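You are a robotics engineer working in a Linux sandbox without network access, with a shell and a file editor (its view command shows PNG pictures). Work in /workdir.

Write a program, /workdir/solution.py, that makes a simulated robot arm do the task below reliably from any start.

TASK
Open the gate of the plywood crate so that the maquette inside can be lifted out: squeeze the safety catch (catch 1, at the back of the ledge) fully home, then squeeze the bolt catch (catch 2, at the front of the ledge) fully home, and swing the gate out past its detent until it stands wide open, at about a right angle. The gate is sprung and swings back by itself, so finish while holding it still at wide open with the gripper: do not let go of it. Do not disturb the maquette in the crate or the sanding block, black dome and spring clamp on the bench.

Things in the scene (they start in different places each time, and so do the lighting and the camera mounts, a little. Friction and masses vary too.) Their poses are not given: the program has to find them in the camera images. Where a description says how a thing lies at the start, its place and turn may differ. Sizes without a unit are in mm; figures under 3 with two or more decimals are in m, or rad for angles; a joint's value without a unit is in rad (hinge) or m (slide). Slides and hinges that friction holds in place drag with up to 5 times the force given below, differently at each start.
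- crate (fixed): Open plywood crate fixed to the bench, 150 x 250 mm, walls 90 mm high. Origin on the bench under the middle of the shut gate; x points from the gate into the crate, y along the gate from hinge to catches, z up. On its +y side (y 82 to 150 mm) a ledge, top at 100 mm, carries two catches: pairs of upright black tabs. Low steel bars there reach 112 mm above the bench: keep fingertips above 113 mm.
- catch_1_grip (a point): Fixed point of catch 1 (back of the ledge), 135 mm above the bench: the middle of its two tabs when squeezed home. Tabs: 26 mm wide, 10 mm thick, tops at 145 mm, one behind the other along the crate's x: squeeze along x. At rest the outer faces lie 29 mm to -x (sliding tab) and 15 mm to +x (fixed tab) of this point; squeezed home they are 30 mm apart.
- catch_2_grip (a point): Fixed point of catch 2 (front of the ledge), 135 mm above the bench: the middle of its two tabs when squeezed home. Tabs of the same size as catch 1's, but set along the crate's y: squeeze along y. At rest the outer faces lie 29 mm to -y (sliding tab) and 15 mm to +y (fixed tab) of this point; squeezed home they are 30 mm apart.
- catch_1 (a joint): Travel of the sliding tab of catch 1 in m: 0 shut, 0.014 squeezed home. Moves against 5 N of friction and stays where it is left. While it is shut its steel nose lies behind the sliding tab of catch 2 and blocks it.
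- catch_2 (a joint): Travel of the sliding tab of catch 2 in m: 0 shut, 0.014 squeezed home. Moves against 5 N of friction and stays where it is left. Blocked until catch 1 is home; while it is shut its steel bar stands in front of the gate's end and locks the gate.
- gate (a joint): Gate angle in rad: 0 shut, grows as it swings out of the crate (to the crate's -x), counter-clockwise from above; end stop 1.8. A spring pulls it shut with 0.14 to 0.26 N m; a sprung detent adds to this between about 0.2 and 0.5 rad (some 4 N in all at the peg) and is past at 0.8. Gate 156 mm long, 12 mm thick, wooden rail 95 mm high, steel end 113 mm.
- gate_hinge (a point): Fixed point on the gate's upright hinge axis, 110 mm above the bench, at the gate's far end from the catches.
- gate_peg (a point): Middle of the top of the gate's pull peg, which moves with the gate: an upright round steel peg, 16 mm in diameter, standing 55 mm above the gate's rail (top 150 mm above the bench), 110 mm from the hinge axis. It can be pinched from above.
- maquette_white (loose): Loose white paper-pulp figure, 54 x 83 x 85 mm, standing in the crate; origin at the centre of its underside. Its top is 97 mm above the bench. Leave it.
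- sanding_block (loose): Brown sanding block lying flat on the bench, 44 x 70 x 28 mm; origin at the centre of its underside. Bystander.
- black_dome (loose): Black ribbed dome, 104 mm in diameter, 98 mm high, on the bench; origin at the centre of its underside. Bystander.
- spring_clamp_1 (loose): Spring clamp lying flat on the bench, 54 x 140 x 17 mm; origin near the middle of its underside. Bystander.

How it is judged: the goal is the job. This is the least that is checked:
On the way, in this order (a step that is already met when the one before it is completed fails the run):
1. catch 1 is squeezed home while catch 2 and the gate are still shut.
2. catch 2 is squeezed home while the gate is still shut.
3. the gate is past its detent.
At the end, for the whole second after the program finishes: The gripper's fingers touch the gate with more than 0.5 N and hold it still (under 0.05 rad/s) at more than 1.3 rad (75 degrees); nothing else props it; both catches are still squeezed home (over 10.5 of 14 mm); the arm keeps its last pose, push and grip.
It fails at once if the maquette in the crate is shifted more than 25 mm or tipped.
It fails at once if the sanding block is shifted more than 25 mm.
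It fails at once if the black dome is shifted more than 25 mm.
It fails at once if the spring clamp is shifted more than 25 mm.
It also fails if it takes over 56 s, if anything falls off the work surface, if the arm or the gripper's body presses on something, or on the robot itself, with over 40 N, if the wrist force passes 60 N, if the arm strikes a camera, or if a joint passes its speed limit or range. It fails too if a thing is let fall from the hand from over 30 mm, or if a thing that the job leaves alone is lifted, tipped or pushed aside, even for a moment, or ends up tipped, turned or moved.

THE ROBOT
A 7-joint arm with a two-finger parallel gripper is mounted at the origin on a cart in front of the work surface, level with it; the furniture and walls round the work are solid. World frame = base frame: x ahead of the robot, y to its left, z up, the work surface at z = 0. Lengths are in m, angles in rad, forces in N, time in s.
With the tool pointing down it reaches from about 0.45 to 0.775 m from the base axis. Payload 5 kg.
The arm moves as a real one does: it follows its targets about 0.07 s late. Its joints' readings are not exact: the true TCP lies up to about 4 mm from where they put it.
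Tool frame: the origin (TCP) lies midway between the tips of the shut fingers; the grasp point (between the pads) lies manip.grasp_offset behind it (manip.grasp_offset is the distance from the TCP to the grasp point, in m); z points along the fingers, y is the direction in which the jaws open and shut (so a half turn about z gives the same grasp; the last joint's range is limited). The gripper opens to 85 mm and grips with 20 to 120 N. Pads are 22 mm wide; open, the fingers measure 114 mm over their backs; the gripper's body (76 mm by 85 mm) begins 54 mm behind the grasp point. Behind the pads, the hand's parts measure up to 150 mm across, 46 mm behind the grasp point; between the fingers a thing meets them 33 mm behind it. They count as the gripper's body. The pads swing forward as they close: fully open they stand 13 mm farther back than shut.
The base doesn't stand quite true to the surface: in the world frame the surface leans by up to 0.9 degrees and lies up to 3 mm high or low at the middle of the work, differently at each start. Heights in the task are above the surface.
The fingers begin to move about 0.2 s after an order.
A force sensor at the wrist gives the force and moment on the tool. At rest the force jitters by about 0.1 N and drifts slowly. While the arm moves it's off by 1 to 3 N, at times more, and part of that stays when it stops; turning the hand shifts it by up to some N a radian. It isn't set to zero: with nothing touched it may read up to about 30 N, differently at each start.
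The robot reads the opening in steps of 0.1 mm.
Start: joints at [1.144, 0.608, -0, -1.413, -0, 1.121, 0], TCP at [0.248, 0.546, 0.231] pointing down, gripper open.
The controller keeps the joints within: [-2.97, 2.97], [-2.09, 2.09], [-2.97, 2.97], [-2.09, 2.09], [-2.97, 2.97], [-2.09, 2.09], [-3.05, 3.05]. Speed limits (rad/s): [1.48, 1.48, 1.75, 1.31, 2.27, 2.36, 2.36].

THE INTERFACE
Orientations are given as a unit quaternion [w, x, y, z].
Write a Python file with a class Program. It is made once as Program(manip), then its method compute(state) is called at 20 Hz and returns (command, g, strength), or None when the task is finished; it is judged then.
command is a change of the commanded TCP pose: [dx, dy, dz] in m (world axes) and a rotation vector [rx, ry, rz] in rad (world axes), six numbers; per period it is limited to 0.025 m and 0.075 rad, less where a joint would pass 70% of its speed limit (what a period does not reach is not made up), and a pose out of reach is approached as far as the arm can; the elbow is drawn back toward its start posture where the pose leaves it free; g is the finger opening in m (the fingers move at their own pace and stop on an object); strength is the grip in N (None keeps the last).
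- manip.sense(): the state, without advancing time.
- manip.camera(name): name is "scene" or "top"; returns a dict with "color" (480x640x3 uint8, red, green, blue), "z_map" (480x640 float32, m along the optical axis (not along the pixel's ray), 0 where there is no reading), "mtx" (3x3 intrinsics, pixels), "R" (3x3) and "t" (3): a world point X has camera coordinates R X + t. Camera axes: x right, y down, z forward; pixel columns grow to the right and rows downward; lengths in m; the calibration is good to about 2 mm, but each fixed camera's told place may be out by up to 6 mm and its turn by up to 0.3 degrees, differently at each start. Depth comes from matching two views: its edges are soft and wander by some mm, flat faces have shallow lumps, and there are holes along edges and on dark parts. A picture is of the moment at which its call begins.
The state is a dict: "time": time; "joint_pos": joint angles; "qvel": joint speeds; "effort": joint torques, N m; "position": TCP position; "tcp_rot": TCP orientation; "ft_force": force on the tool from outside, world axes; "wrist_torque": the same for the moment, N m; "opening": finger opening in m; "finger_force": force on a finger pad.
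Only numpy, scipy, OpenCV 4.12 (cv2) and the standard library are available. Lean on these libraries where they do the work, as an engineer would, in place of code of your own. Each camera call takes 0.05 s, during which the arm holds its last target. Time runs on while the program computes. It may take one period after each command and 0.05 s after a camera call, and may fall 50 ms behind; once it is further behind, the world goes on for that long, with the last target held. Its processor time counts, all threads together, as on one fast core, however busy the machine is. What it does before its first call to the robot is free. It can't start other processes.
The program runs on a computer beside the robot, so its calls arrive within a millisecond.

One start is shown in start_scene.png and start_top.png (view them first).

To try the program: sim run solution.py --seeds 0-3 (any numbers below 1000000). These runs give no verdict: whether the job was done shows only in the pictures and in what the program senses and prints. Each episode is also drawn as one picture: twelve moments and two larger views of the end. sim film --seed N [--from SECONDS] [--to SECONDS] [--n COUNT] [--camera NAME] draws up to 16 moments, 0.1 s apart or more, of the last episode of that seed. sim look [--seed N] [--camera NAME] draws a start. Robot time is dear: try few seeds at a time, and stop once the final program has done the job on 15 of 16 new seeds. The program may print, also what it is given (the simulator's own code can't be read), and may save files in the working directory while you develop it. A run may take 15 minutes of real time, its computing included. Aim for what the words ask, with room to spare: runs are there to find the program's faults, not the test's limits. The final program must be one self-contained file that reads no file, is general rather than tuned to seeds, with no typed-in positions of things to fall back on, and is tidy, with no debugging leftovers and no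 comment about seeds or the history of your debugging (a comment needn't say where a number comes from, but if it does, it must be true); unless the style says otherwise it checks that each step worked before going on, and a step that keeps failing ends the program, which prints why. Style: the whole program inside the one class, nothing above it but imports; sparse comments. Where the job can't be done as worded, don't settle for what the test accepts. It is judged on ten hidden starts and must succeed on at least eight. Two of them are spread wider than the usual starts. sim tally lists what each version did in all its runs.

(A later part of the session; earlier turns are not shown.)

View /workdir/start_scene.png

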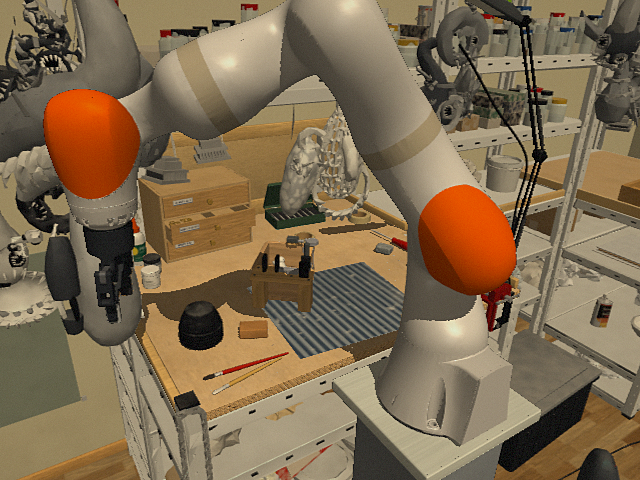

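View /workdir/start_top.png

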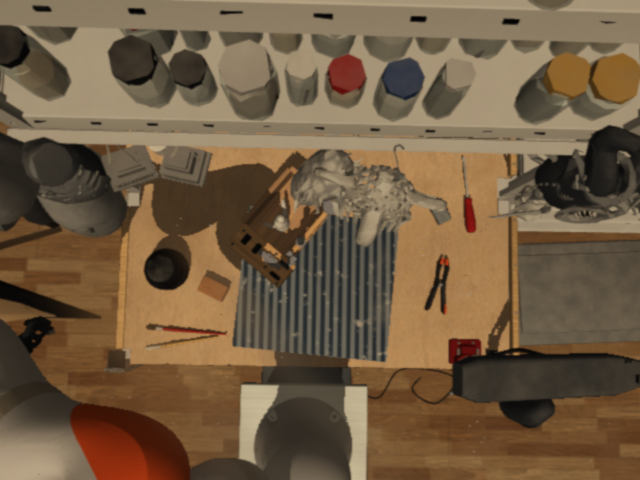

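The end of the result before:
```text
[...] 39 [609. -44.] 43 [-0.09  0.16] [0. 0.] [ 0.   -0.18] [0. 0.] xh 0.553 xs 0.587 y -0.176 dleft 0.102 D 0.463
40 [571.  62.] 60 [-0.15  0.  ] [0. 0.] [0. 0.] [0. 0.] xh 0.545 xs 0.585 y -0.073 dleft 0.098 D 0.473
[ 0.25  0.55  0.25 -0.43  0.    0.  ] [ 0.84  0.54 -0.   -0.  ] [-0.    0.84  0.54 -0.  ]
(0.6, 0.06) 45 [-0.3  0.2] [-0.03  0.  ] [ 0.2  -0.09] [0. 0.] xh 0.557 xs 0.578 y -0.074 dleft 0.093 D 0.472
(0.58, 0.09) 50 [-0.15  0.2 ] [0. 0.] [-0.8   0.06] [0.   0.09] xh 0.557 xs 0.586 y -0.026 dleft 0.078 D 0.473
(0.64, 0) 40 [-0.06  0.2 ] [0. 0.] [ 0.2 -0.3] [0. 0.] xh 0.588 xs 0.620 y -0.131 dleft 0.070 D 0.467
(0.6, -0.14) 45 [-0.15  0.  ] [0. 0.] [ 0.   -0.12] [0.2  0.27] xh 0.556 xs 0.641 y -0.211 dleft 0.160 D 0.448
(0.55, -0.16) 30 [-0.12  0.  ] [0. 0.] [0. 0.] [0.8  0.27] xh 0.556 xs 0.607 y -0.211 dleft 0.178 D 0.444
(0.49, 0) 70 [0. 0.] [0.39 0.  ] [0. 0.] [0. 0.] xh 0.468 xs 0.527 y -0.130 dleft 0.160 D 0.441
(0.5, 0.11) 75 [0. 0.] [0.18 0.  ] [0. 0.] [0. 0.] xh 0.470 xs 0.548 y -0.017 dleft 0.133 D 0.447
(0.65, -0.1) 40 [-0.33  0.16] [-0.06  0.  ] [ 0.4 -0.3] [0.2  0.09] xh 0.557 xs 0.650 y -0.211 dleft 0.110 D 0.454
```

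```bash
cd /workdir; sim run solution.py --seeds 7,212,221,228 | grep -v "printed:\|drawn"
```

```text
seed 7: ran (39.64 s, 1.24 s of it while the program computed)
  peaks (forces smoothed over 0.04 s; joint_speed as a share of its limit): {'wrist_N': 16.42, 'joint_speed': 0.5}
    catch 1 is home: pads 30.1 mm apart, 30.0 expected
    catch 2 is home: pads 30.5 mm apart, 30.0 expected
    Holding the gate at 90 degrees
seed 212: ran (40.16 s, 1.26 s of it while the program computed)
  peaks (forces smoothed over 0.04 s; joint_speed as a share of its limit): {'wrist_N': 16.49, 'joint_speed': 0.51}
    catch 1 is home: pads 30.2 mm apart, 30.5 expected
    catch 2 is home: pads 30.6 mm apart, 30.0 expected
    Holding the gate at 90 degrees
seed 221: ran (39.16 s, 1.31 s of it while the program computed)
  peaks (forces smoothed over 0.04 s; joint_speed as a share of its limit): {'wrist_N': 17.26, 'joint_speed': 0.54}
    catch 1 is home: pads 29.9 mm apart, 30.0 expected
    catch 2 is home: pads 30.4 mm apart, 30.0 expected
    Holding the gate at 91 degrees
seed 228: ran (38.48 s, 0.53 s of it while the program computed)
  peaks (forces smoothed over 0.04 s; joint_speed as a share of its limit): {'wrist_N': 16.91, 'joint_speed': 0.43}
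    catch 1 is home: pads 31.9 mm apart, 31.8 expected
    catch 2 is home: pads 30.5 mm apart, 30.0 expected
    Holding the gate at 90 degrees
4 run
```

```bash
cd /workdir; sim run solution.py --seeds 300-307 > f1.txt; grep -v "printed:\|drawn" f1.txt; if ! grep -qi "stopped" f1.txt; then sim run solution.py --seeds 308-315 > f2.txt; grep -v "printed:\|drawn" f2.txt; fi
```

```text
seed 300: ran (39.23 s, 1.33 s of it while the program computed)
  peaks (forces smoothed over 0.04 s; joint_speed as a share of its limit): {'wrist_N': 17.58, 'joint_speed': 0.53}
    catch 1 is home: pads 30.1 mm apart, 30.0 expected
    catch 2 is home: pads 30.5 mm apart, 30.0 expected
    Holding the gate at 89 degrees
seed 301: ran (39.36 s, 1.26 s of it while the program computed)
  peaks (forces smoothed over 0.04 s; joint_speed as a share of its limit): {'wrist_N': 16.09, 'joint_speed': 0.48}
    catch 1 is home: pads 30.6 mm apart, 31.5 expected
    catch 2 is home: pads 30.2 mm apart, 30.0 expected
    Holding the gate at 91 degrees
seed 302: ran (39.2 s, 1.25 s of it while the program computed)
  peaks (forces smoothed over 0.04 s; joint_speed as a share of its limit): {'wrist_N': 17.07, 'joint_speed': 0.55}
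    catch 1 is home: pads 30.2 mm apart, 30.5 expected
    catch 2 is home: pads 30.5 mm apart, 30.0 expected
    Holding the gate at 90 degrees
seed 303: ran (40.48 s, 1.23 s of it while the program computed)
  peaks (forces smoothed over 0.04 s; joint_speed as a share of its limit): {'wrist_N': 16.96, 'joint_speed': 0.58}
    catch 1 is home: pads 30.0 mm apart, 30.0 expected
    catch 2 is home: pads 30.4 mm apart, 30.0 expected
    Holding the gate at 90 degrees
seed 304: ran (40.04 s, 1.39 s of it while the program computed)
  peaks (forces smoothed over 0.04 s; joint_speed as a share of its limit): {'wrist_N': 15.61, 'joint_speed': 0.51}
    catch 1 is home: pads 30.0 mm apart, 30.0 expected
    catch 2 is home: pads 30.2 mm apart, 30.0 expected
    Holding the gate at 90 degrees
seed 305: ran (39.62 s, 1.32 s of it while the program computed)
  peaks (forces smoothed over 0.04 s; joint_speed as a share of its limit): {'wrist_N': 16.83, 'joint_speed': 0.62}
    catch 1 is home: pads 29.9 mm apart, 30.0 expected
    catch 2 is home: pads 30.2 mm apart, 30.0 expected
    Holding the gate at 90 degrees
seed 306: ran (39.8 s, 1.3 s of it while the program computed)
  peaks (forces smoothed over 0.04 s; joint_speed as a share of its limit): {'wrist_N': 16.24, 'joint_speed': 0.61}
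    catch 1 is home: pads 30.1 mm apart, 30.0 expected
    catch 2 is home: pads 30.5 mm apart, 30.0 expected
    Holding the gate at 90 degrees
seed 307: ran (38.53 s, 1.23 s of it while the program computed)
  peaks (forces smoothed over 0.04 s; joint_speed as a share of its limit): {'wrist_N': 16.77, 'joint_speed': 0.5}
    catch 1 is home: pads 30.0 mm apart, 30.0 expected
    catch 2 is home: pads 30.4 mm apart, 30.0 expected
    Holding the gate at 90 degrees
8 run
seed 308: ran (39.28 s, 1.28 s of it while the program computed)
  peaks (forces smoothed over 0.04 s; joint_speed as a share of its limit): {'wrist_N': 15.62, 'joint_speed': 0.55}
    catch 1 is home: pads 30.0 mm apart, 30.0 expected
    catch 2 is home: pads 30.6 mm apart, 30.0 expected
    Holding the gate at 90 degrees
seed 309: ran (38.81 s, 1.26 s of it while the program computed)
  peaks (forces smoothed over 0.04 s; joint_speed as a share of its limit): {'wrist_N': 17.63, 'joint_speed': 0.48}
    catch 1 is home: pads 29.9 mm apart, 30.0 expected
    catch 2 is home: pads 30.2 mm apart, 30.0 expected
    Holding the gate at 90 degrees
seed 310: ran (39.15 s, 1.3 s of it while the program computed)
  peaks (forces smoothed over 0.04 s; joint_speed as a share of its limit): {'wrist_N': 16.51, 'joint_speed': 0.58}
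    catch 1 is home: pads 30.0 mm apart, 30.0 expected
    catch 2 is home: pads 30.5 mm apart, 30.0 expected
    Holding the gate at 90 degrees
seed 311: ran (39.83 s, 1.32 s of it while the program computed)
  peaks (forces smoothed over 0.04 s; joint_speed as a share of its limit): {'wrist_N': 17.07, 'joint_speed': 0.5}
    catch 1 is home: pads 30.0 mm apart, 30.0 expected
    catch 2 is home: pads 30.6 mm apart, 30.0 expected
    Holding the gate at 90 degrees
seed 312: ran (39.0 s, 1.45 s of it while the program computed)
  peaks (forces smoothed over 0.04 s; joint_speed as a share of its limit): {'wrist_N': 15.68, 'joint_speed': 0.41}
    catch 1 is home: pads 31.3 mm apart, 31.8 expected
    catch 2 is home: pads 30.6 mm apart, 30.0 expected
    Holding the gate at 90 degrees
seed 313: ran (39.75 s, 1.25 s of it while the program computed)
  peaks (forces smoothed over 0.04 s; joint_speed as a share of its limit): {'wrist_N': 16.07, 'joint_speed': 0.49}
    catch 1 is home: pads 30.0 mm apart, 30.0 expected
    catch 2 is home: pads 30.5 mm apart, 30.0 expected
    Holding the gate at 90 degrees
seed 314: ran (38.72 s, 0.87 s of it while the program computed)
  peaks (forces smoothed over 0.04 s; joint_speed as a share of its limit): {'wrist_N': 16.44, 'joint_speed': 0.55}
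    catch 1 is home: pads 30.0 mm apart, 30.0 expected
    catch 2 is home: pads 30.4 mm apart, 30.0 expected
    Holding the gate at 91 degrees
seed 315: ran (39.53 s, 1.18 s of it while the program computed)
  peaks (forces smoothed over 0.04 s; joint_speed as a share of its limit): {'wrist_N': 16.6, 'joint_speed': 0.58}
    catch 1 is home: pads 30.0 mm apart, 30.0 expected
    catch 2 is home: pads 30.6 mm apart, 30.0 expected
    Holding the gate at 91 degrees
8 run
```

```bash
cd /workdir; python3 -c "
import cv2,glob,numpy as np
T=[cv2.resize(cv2.imread(glob.glob(f'pics/film_*_{s}.png')[0])[840:1020,740:1020],None,fx=1.8,fy=1.8,interpolation=cv2.INTER_CUBIC) for s in range(300,316)]
cv2.imwrite('a.png',np.vstack([np.hstack(T[i:i+4]) for i in range(0,16,4)]))"; sim tally; sed -n '1,125p;170,400p' solution.py
```

View /workdir/a.png

```text
version 1, probe.py: 41 runs, on seeds 0-7,100,103-104,200-229; peak wrist force 0 N, highest fall 0 mm, largest shift of a thing to be left alone 0 mm
version 2, probe2.py: 1 runs, on seeds 5; peak wrist force 4 N, highest fall 0 mm, largest shift of a thing to be left alone 0 mm
version 3, solution.py: 1 runs, on seeds 0; peak wrist force 40 N, highest fall 0 mm, largest shift of a thing to be left alone 0 mm
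version 4, solution.py: 1 runs, on seeds 0; peak wrist force 18 N, highest fall 0 mm, largest shift of a thing to be left alone 0 mm
version 5, dev.py: 3 runs, on seeds 1-3; peak wrist force 17 N, highest fall 0 mm, largest shift of a thing to be left alone 0 mm
version 6, dev.py: 2 runs, on seeds 4-5; peak wrist force 18 N, highest fall 0 mm, largest shift of a thing to be left alone 0 mm
version 7, dev.py: 1 runs, on seeds 3; peak wrist force 16 N, highest fall 0 mm, largest shift of a thing to be left alone 0 mm
version 8, dev.py: 3 runs, on seeds 5-7; peak wrist force 16 N, highest fall 0 mm, largest shift of a thing to be left alone 0 mm
version 9, solution.py: 8 runs, on seeds 100-107; peak wrist force 21 N, highest fall 0 mm, largest shift of a thing to be left alone 0 mm
version 10, dev.py: 6 runs, on seeds 100,103-104,212,220,228; peak wrist force 18 N, highest fall 0 mm, largest shift of a thing to be left alone 0 mm
version 11, probe2.py: 1 runs, on seeds 4; peak wrist force 5 N, highest fall 0 mm, largest shift of a thing to be left alone 0 mm
version 12, solution.py as it stands: 20 runs, on seeds 7,212,221,228,300-315; peak wrist force 18 N, highest fall 0 mm, largest shift of a thing to be left alone 0 mm
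from itertools import product

import cv2
import numpy as np
from scipy.ndimage import binary_dilation, label, maximum_filter1d
from scipy.optimize import least_squares
from scipy.spatial.transform import Rotation


class Program:
    """Finds the crate in depth, squeezes both catches home, swings the gate open and holds it.

    A hand pose is the grasp point's x, y, z and three angles: the direction of the jaws, the tilt
    about the jaw axis and the slant of that axis.
    """

    class Failure(Exception):
        pass

    DT = 0.05

    # Crate frame. Boxes are x0, x1, y0, y1, z0, z1 in mm.
    BOXES = np.array([
        [-29, 131, 82, 150, 90, 100],                                   # ledge
        [-26, 7, 105, 141, 0, 90], [96, 130, 105, 141, 0, 90],          # its legs
        [6, 145, 82, 94, 0, 90], [6, 145, -98, -86, 0, 90],             # side walls
        [134, 145, -98, 94, 0, 90], [6, 145, -86, 82, 0, 12],           # back wall, floor
        [-6, 6, -78, 78, 10, 95], [-7, 7, 24, 38, 95, 150],             # gate, peg
        [-14, 14, -92, -64, 102, 112],                                  # hinge cam
        [61, 71, 97, 123, 100, 145], [95, 105, 97, 123, 100, 145],      # catch 1
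        [-20.5, 5.5, 92, 102, 100, 145], [-20.5, 5.5, 126, 136, 100, 145],  # catch 2
        [-4, 61, 103, 117, 100, 112], [-19, 6, 66, 92, 100, 112],       # steel bars
    ], np.float32).reshape(-1, 3, 2) / 1000
    CATCH_1 = np.array([0.090, 0.110])
    CATCH_2 = np.array([-0.0075, 0.121])
    HINGE = np.array([0.0, -0.079])
    PEG_RADIUS, PEG_WIDTH = 0.110, 0.016
    TABS_REST, TABS_HOME = 0.044, 0.030
    WIDE_OPEN = np.pi / 2

    # Heights of the TCP above the bench, and how much of a tab the pads then cover.
    HOVER_Z, CATCH_Z, PEG_Z, PAD_OVERLAP = 0.172, 0.122, 0.122, 0.014
    GRASP_TO_WRIST, MIN_WRIST_REACH, ENTRY_REACH = 0.281, 0.43, 0.46
    TILTS = np.linspace(-0.42, 0.42, 29)
    SLANTS = np.linspace(-0.2, 0.2, 11)
    TWISTS = np.linspace(-0.8, 0.8, 9)
    # Room kept round the wrist's centre. Hovering, the wrist is level with the shelf; gripping, it
    # passes under it. It bulges to the right, where the hanging model has spikes that depth misses.
    SHELF_GAP, SHELF_GAP_LOW, LEFT_GAP, RIGHT_GAP = 0.065, -0.04, 0.095, 0.195
    COMPLIANCE = np.array([3.5e-5, 3.5e-5, 2e-5])   # m per period and N
    FINGER_FLEX = 4.3e-5                            # m per N by which the opening reads low

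    def __init__(self, manip):
        self.manip = manip
        self.opening, self.strength = 0.085, 20.0
        self.bias = np.zeros(3)
        self.steps = self.run()

    def compute(self, state):
        self.state = state
        try:
            return next(self.steps, None)
        except self.Failure as why:
            print(f"Stopped at {state['time']:.1f} s: {why}")
            return None

    def run(self):
        self.pose = self.measured_pose()
        self.locate()
        yield from self.enter()
        yield from self.squeeze("catch 1", self.CATCH_1, 0.0)
        yield from self.squeeze("catch 2", self.CATCH_2, np.pi / 2)
        yield from self.pinch_peg()
        yield from self.swing()

    # ---- Perception

    def capture(self, name):
        shots = [self.manip.camera(name) for _ in range(3)]
        cam = shots[0]
        depths = np.array([shot["z_map"] for shot in shots])
        depth = depths.sum(0) / np.maximum((depths > 0).sum(0), 1)
        v, u = np.indices(depth.shape)
        rays = np.dstack([u, v, np.ones_like(u)]) @ (np.linalg.inv(cam["mtx"]).T @ cam["R"])
        eye = -cam["t"] @ cam["R"]
        return dict(cam, depth=depth, valid=depth > 0, rays=rays, eye=eye,
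                    points=eye + rays * depth[..., None])

    def locate(self):
        for _ in range(2):
            views = [self.capture("top"), self.capture("scene")]
            for guess in self.search(views):
                poses, heights, scores = map(np.array, zip(*[self.fit(v, guess) for v in views]))
                good = scores > 0.65
                if good.any() and np.ptp(poses[good, :2], axis=0).max() < 0.03:
                    crate = poses[good].mean(0)
                    self.origin, self.yaw = crate[:2], crate[2]
                    # The cameras' height errors exceed the bench's own, so they get half weight.
                    self.bench = np.clip(0.5 * heights[good].mean(), -0.003, 0.003)
                    self.survey(views[0])
                    return
        raise self.Failure("the crate was not found in the depth images")

    def search(self, views):
        """Rough crate poses, best first, from matching a height map of the work area with the model's."""
        cell, half, corner, shape = 0.004, 45, np.array([0.2, -0.55]), (180, 275)
        height = np.full(shape, -1.0)
        for view in views:
            solid = view["valid"] & ~binary_dilation(view["points"][..., 2] > 0.165, iterations=2)
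            points = view["points"][solid & (view["points"][..., 2] > -0.02)]
            index = np.round((points[:, :2] - corner) / cell).astype(int)
            inside = ((index >= 0) & (index < shape)).all(1)
            layer = np.full(shape, -1.0)
            np.maximum.at(layer, tuple(index[inside].T), points[inside, 2])
            height = np.where(height > -1, height, layer)

        centre = np.array([0.055, 0.03])
        grid = (np.moveaxis(np.indices((2 * half + 1,) * 2), 0, -1) - half) * cell + centre
        model = np.zeros(grid.shape[:2])
        for box in self.BOXES:
            under = ((grid >= box[:2, 0]) & (grid <= box[:2, 1])).all(-1)
            model[under] = np.maximum(model[under], box[2, 1])
        model = cv2.GaussianBlur(model, (0, 0), 0.7)

        # The score is the fall in squared error against a bare bench, over the cells that were seen.
            return cv2.GaussianBlur(nearest, (0, 0), 1.2) - depth, nearest < bench

        def residual(pose, blur):
            return cv2.GaussianBlur(render(pose)[0] * weight, (0, 0), blur)[usable].astype(float)

        def jacobian(pose, blur):
            return np.transpose([(residual(pose + d, blur) - residual(pose - d, blur)) / (2 * d.sum())
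                                 for d in np.diag(step)])

        pose, step = guess, np.array([0.001, 0.001, 0.01])
        for blur, scale in ((2.5, 0.03), (0.5, 0.01)):
            pose = least_squares(residual, pose, jacobian, args=(blur,), x_scale=step,
                                 loss="soft_l1", f_scale=scale, max_nfev=6).x
        error, on_crate = render(pose)
        error = np.abs(error[on_crate & usable])
        score = np.mean(error < 0.012) if error.size > 300 else 0.0
        return np.r_[pose[:2] + lean.apply([0, 0, self.CATCH_Z])[:2], pose[2]], plane[2], score

    def survey(self, view):
        """Find what stands at wrist height: the shelf's front edge and boxes round the hanging models."""
        x, y, z = view["points"][view["valid"]].T
        high = (x > 0.45) & (z > 0.5) & (z < 0.65)
        strips = [x[high & (np.abs(y - middle) < 0.025)] for middle in np.arange(-0.3, 0.3, 0.05)]
        self.shelf = np.median([np.percentile(s, 2) if s.size > 20 else np.inf for s in strips])

        band = (z > 0.33) & ((z < 0.48) | ((z < 0.56) & (x < self.shelf - 0.02)))
        xy = np.column_stack([x, y])[band & (x > 0.45) & (x < self.shelf + 0.015) & (np.abs(y) < 0.55)]
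        cells = tuple(((xy - [0.45, -0.55]) / 0.005).astype(int).T)
        count = np.zeros((np.max(cells, axis=1, initial=0) + 1))
        np.add.at(count, cells, 1)
        groups, number = label(count >= 3, np.ones((3, 3)))
        models = [xy[groups[cells] == n + 1] for n in range(number)]
        boxes = [np.percentile(points, [1, 99], axis=0) for points in models if len(points) > 200]
        # The large model over the gate cannot be avoided, and it offers no resistance.
        boxes.sort(key=lambda box: self.distance(self.world(self.HINGE), box))
        self.hanging = boxes[1:]

    # ---- Geometry

    @staticmethod
    def turn(xy, angle):
        c, s = np.cos(angle), np.sin(angle)
        return np.array([c * xy[0] - s * xy[1], s * xy[0] + c * xy[1]])

    @staticmethod
    def distance(xy, box):
        return np.linalg.norm(xy - np.clip(xy, box[0], box[1]), axis=-1)

    def world(self, xy):
        return self.origin + self.turn(xy, self.yaw)

    @staticmethod
    def frame(angles):
        return Rotation.from_euler("ZYX", angles + np.array([np.pi / 2, 0, np.pi]))

    def along_fingers(self, pose, length):
        return pose[..., :3] + self.frame(pose[..., 3:]).apply([0, 0, length])

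    def measured_pose(self):
        frame = Rotation.from_quat(np.roll(self.state["tcp_rot"], -1))
        angles = (frame * Rotation.from_euler("x", np.pi)).as_euler("ZYX") - [np.pi / 2, 0, 0]
        return np.r_[self.state["position"] - frame.apply([0, 0, self.manip.grasp_offset]), angles]

    def level(self, tcp_height):
        return self.bench + tcp_height + self.manip.grasp_offset

    @staticmethod
    def jaws(place, direction):
        """Of the two equal jaw directions, the one that keeps the last joint nearer mid-range."""
        centred = np.arctan2(place[1], place[0]) - np.pi / 2
        return direction + np.pi * np.round((centred - direction) / np.pi)

    def posture(self, places, jaws, shelf_gap, twists=(0.0,), slants=(0.0,)):
        """Hand angles to start a path with, as upright as keeps the wrist in reach and clear."""
        choices = np.array(list(product(twists, self.TILTS, slants)))
        shortfall = [np.zeros(len(choices))]
        for place, direction in zip(places, jaws):
            wrist = place - self.frame(choices + [direction, 0, 0]).apply([0, 0, self.GRASP_TO_WRIST])[:, :2]
            shortfall.append(wrist[:, 0] + shelf_gap - self.shelf)
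            shortfall.append(self.MIN_WRIST_REACH - np.linalg.norm(wrist, axis=1))
            shortfall += [(self.LEFT_GAP if box[0, 1] > 0 else self.RIGHT_GAP) - self.distance(wrist, box)
                          for box in self.hanging]
        cost = np.max(shortfall, axis=0) + np.abs(choices) @ [0.003, 0.02, 0.06]
        return choices[np.argmin(cost)] + [jaws[0], 0, 0]

    # ---- Motion

    def command(self, pose):
        old, new = self.along_fingers(np.array([self.pose, pose]), self.manip.grasp_offset)
        rotation = self.frame(pose[3:]) * self.frame(self.pose[3:]).inv()
        self.pose = pose
        return np.r_[new - old, rotation.as_rotvec()], self.opening, self.strength

    def wait(self, seconds):
        for _ in range(round(seconds / self.DT)):
            yield self.command(self.pose)

    def tare(self):
        readings = []
        for _ in range(4):
            yield self.command(self.pose)
            readings.append(self.state["ft_force"])
        self.bias = np.mean(readings, axis=0)

    def force(self):
        return self.state["ft_force"] - self.bias

    @classmethod
    def ramp(cls, seconds):
        n = int(max(seconds, 0.3) / cls.DT) + 1
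        return (1 - np.cos(np.pi * np.arange(1, n + 1) / n)) / 2

    def move(self, goal, speed, force_limit=np.inf):
        """Smooth straight move with the given peak speed; False if the force limit stopped it."""
        start, change = self.pose, goal - self.pose
        seconds = max(np.linalg.norm(change[:3]) / speed, abs(change[3]) / 1.1,
                      np.abs(change[4:]).max() / 0.6) * np.pi / 2
        for share in self.ramp(seconds):
            yield self.command(start + share * change)
            if np.linalg.norm(self.force()) > force_limit:
                return False
        return True

    def travel(self, goal):
        for _ in range(3):
            if not (yield from self.move(goal, 0.27, 25.0)):
                raise self.Failure("the hand met something on its way")
            yield from self.wait(0.3)
            reached = self.measured_pose()
            reached[3] += 2 * np.pi * np.round((goal[3] - reached[3]) / (2 * np.pi))
            if np.linalg.norm((goal - reached)[:3]) < 0.0015 and np.abs(goal - reached)[3:].max() < 0.02:
                return
            self.pose = reached
        raise self.Failure("the arm cannot reach the pose above the crate")

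    def descend(self, name, place, angles, height, opening):
        """Lower the open fingers round a part, trying to either side if they land on something."""
        self.opening, self.strength = opening, 20.0
        for shift in (0.0, 0.008, -0.008):
            above = np.r_[place + self.turn([shift, 0], angles[0]), self.level(self.HOVER_Z), angles]
            yield from self.travel(above)
            yield from self.tare()
            if (yield from self.move(np.r_[above[:2], self.level(height), above[3:]], 0.05, 8.0)):
                yield from self.wait(0.2)
                if np.linalg.norm(self.force()) < 8.0:
                    yield from self.tare()
                    return
            yield from self.move(above, 0.1)
        raise self.Failure(f"the fingers keep landing on something at {name}")

    def release(self, opening, angles):
        self.opening = min(opening, 0.08)
        for _ in range(40):
            yield self.command(self.pose)
            if self.state["opening"] > self.opening - 0.003:
                break
        else:
            raise self.Failure("the fingers do not open")
        yield from self.move(np.r_[self.pose[:2], self.level(self.HOVER_Z), angles], 0.12)

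    def give(self):
        """A small step that relieves the force on the hand."""
        force = self.force()
        return np.clip(self.COMPLIANCE * (force - np.clip(force, -0.7, 0.7)), -0.0008, 0.0008)

    def gap(self):
        return self.state["opening"] + self.FINGER_FLEX * self.state["finger_force"]

    def close_on(self, width, strength):
        """Close slowly on a part of this width while the hand centres on it; returns the gap reached."""
        self.strength = strength
        settled = 0
        for _ in range(160):
            load = np.linalg.norm(self.force())
            if load < 14.0:
                self.opening = max(self.opening - 0.0006, width - 0.008)
            yield self.command(self.pose + np.r_[self.give(), 0, 0, 0])
            shut = self.opening <= width - 0.008
            settled = settled + 1 if shut and load < 3.0 else 0
            if settled >= 5:
                break
        return self.gap()

    # ---- The job

    def enter(self):
        """Come round close to the base, inside the things that hang beside the bench."""
        place = self.world(self.CATCH_1)
        jaws = self.jaws(place, self.yaw)
        place = place * min(1.0, self.ENTRY_REACH / np.linalg.norm(place))
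        yield from self.tare()
        yield from self.travel(np.r_[place, self.level(self.HOVER_Z), jaws, 0.0, 0.0])

    def squeeze(self, name, grip, direction):
        axis = self.turn([1, 0], self.yaw + direction)
        rest = self.world(grip) - axis * (self.TABS_REST - self.TABS_HOME) / 2
        jaws = self.jaws(rest, self.yaw + direction)
        angles = self.posture([self.world(grip)], [jaws], self.SHELF_GAP, slants=self.SLANTS)
        # Slanted jaws dip one fingertip, and span the tabs from that tip to the other tab's top edge.
        slant = np.sin(abs(angles[2]))
        height = self.CATCH_Z + slant * self.TABS_HOME / 2
        home = self.TABS_HOME * np.cos(angles[2]) + slant * self.PAD_OVERLAP
        for strength in (50.0, 90.0):
            yield from self.descend(name, rest, angles, height, 0.072)
            width = yield from self.close_on(self.TABS_HOME, strength)
            centre = self.along_fingers(self.measured_pose(), self.manip.grasp_offset / 2)[:2]
            yield from self.release(max(width, home) + 0.02, angles)
            if abs(width - home) < 0.0015 + 0.005 * slant:
                # Centred on the squeezed tabs, the hand has measured the crate's place along this axis.
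                self.origin = self.origin + axis * ((centre - self.world(grip)) @ axis)
                print(f"{name} is home: pads {width * 1000:.1f} mm apart, {home * 1000:.1f} expected")
                return
        raise self.Failure(f"{name} is not home: the fingers stopped {width * 1000:.1f} mm apart")

    def peg(self, angle):
        return self.world(self.HINGE + self.turn([0, self.PEG_RADIUS], angle))

    def pinch_peg(self):
        sweep = np.linspace(0, self.WIDE_OPEN, 7)
        jaws = self.jaws(self.peg(sweep[3]), self.yaw + sweep[3]) - sweep[3]
        entry = self.posture([self.peg(0)], [jaws], self.SHELF_GAP, twists=self.TWISTS)
        grip = self.posture([self.peg(a) for a in sweep], jaws + sweep, self.SHELF_GAP_LOW, twists=self.TWISTS)
        for _ in range(2):
            yield from self.descend("the peg", self.peg(0), entry, self.PEG_Z, 0.04)
            if not (yield from self.move(np.r_[self.pose[:3], grip], 0.05, 15.0)):
                raise self.Failure("the hand met something while turning round the peg")
            yield from self.wait(0.2)
            yield from self.tare()
            width = yield from self.close_on(self.PEG_WIDTH, 30.0)
            if abs(width - self.PEG_WIDTH) < 0.003:
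                return
```

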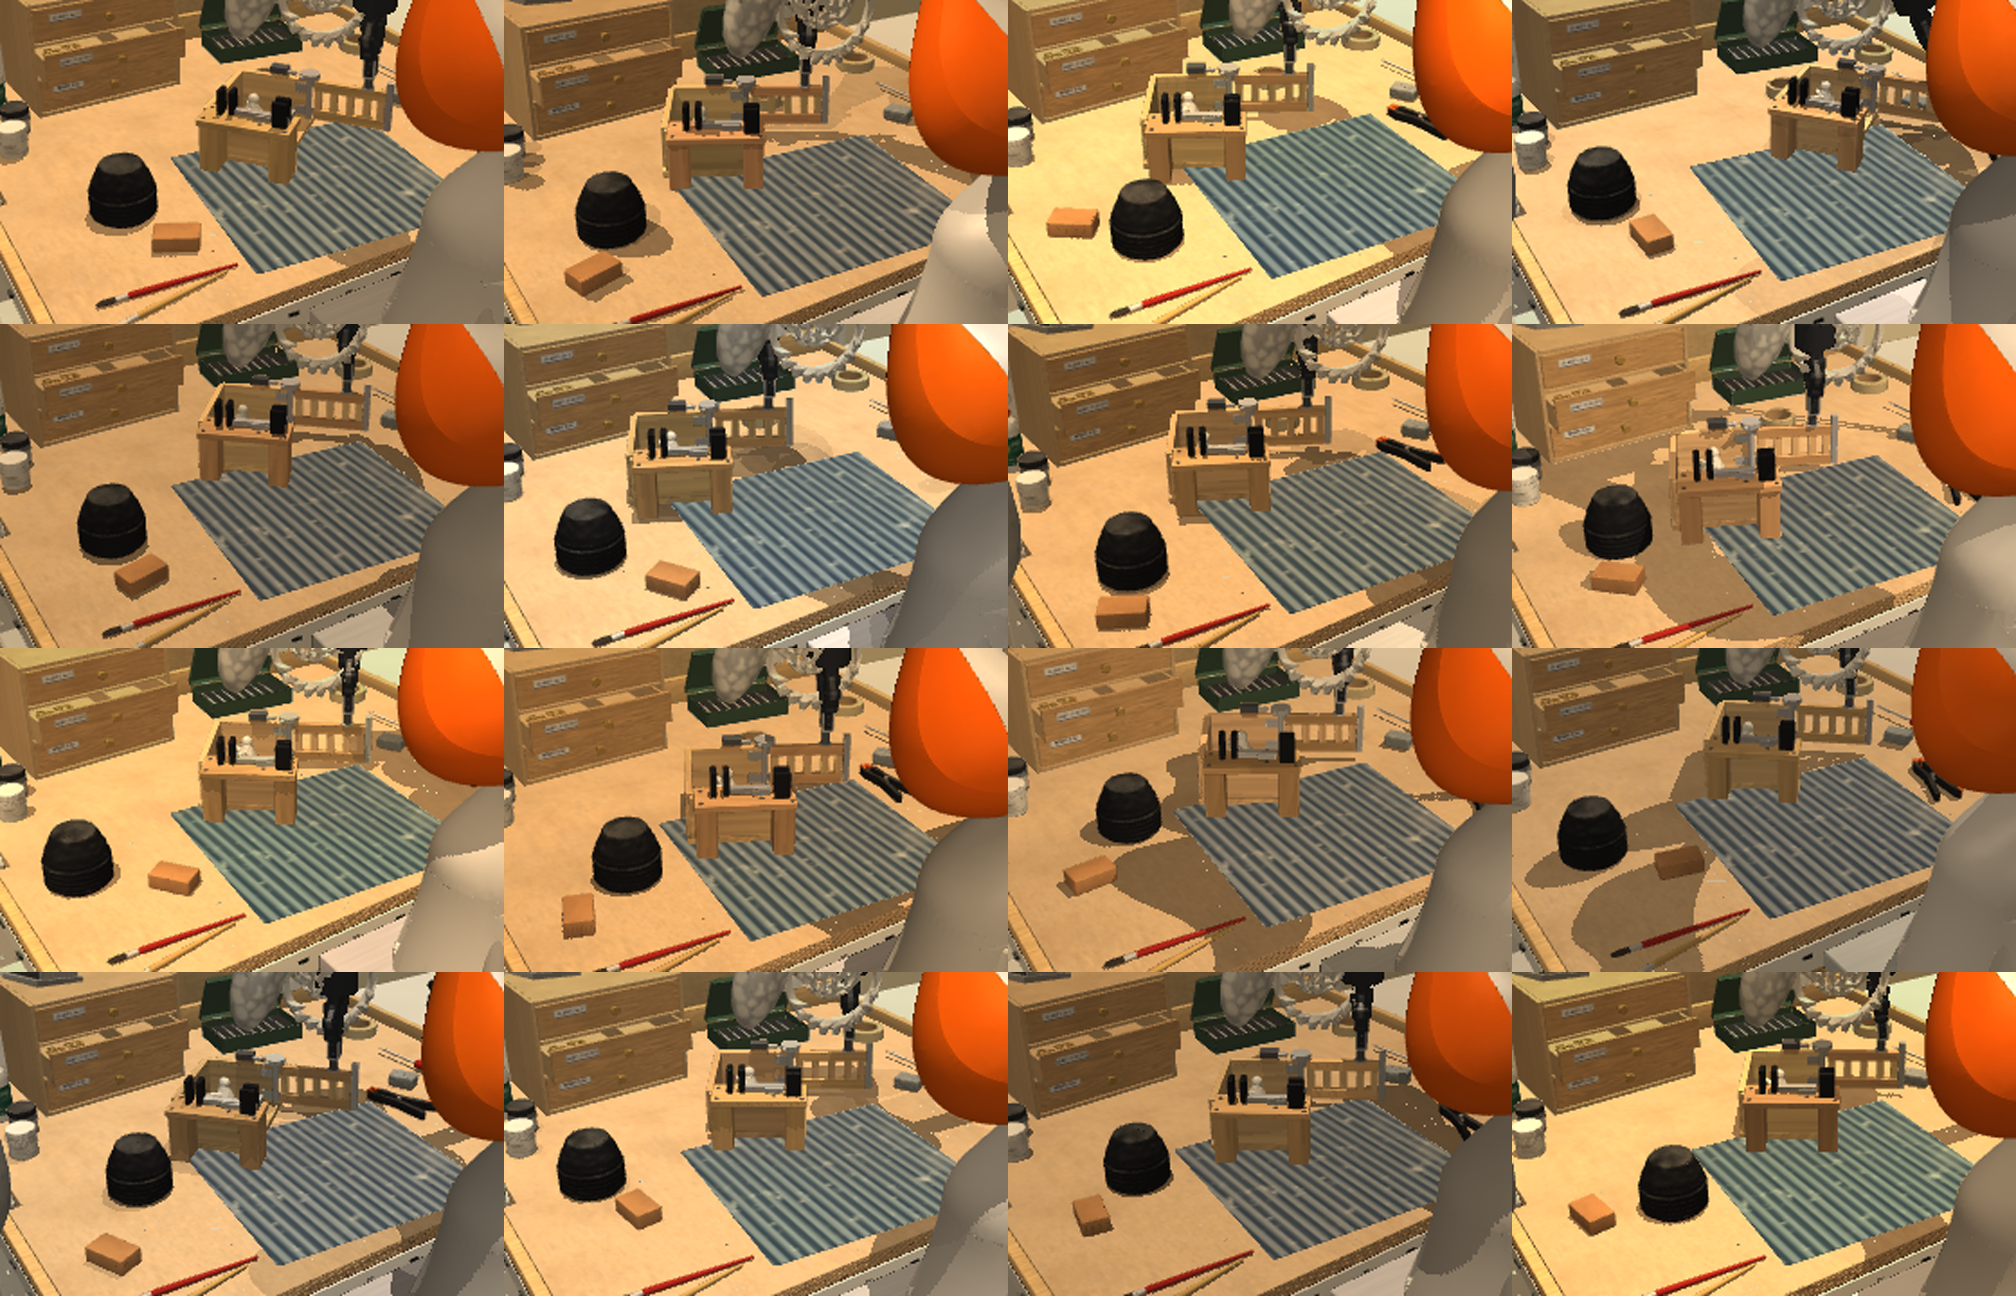

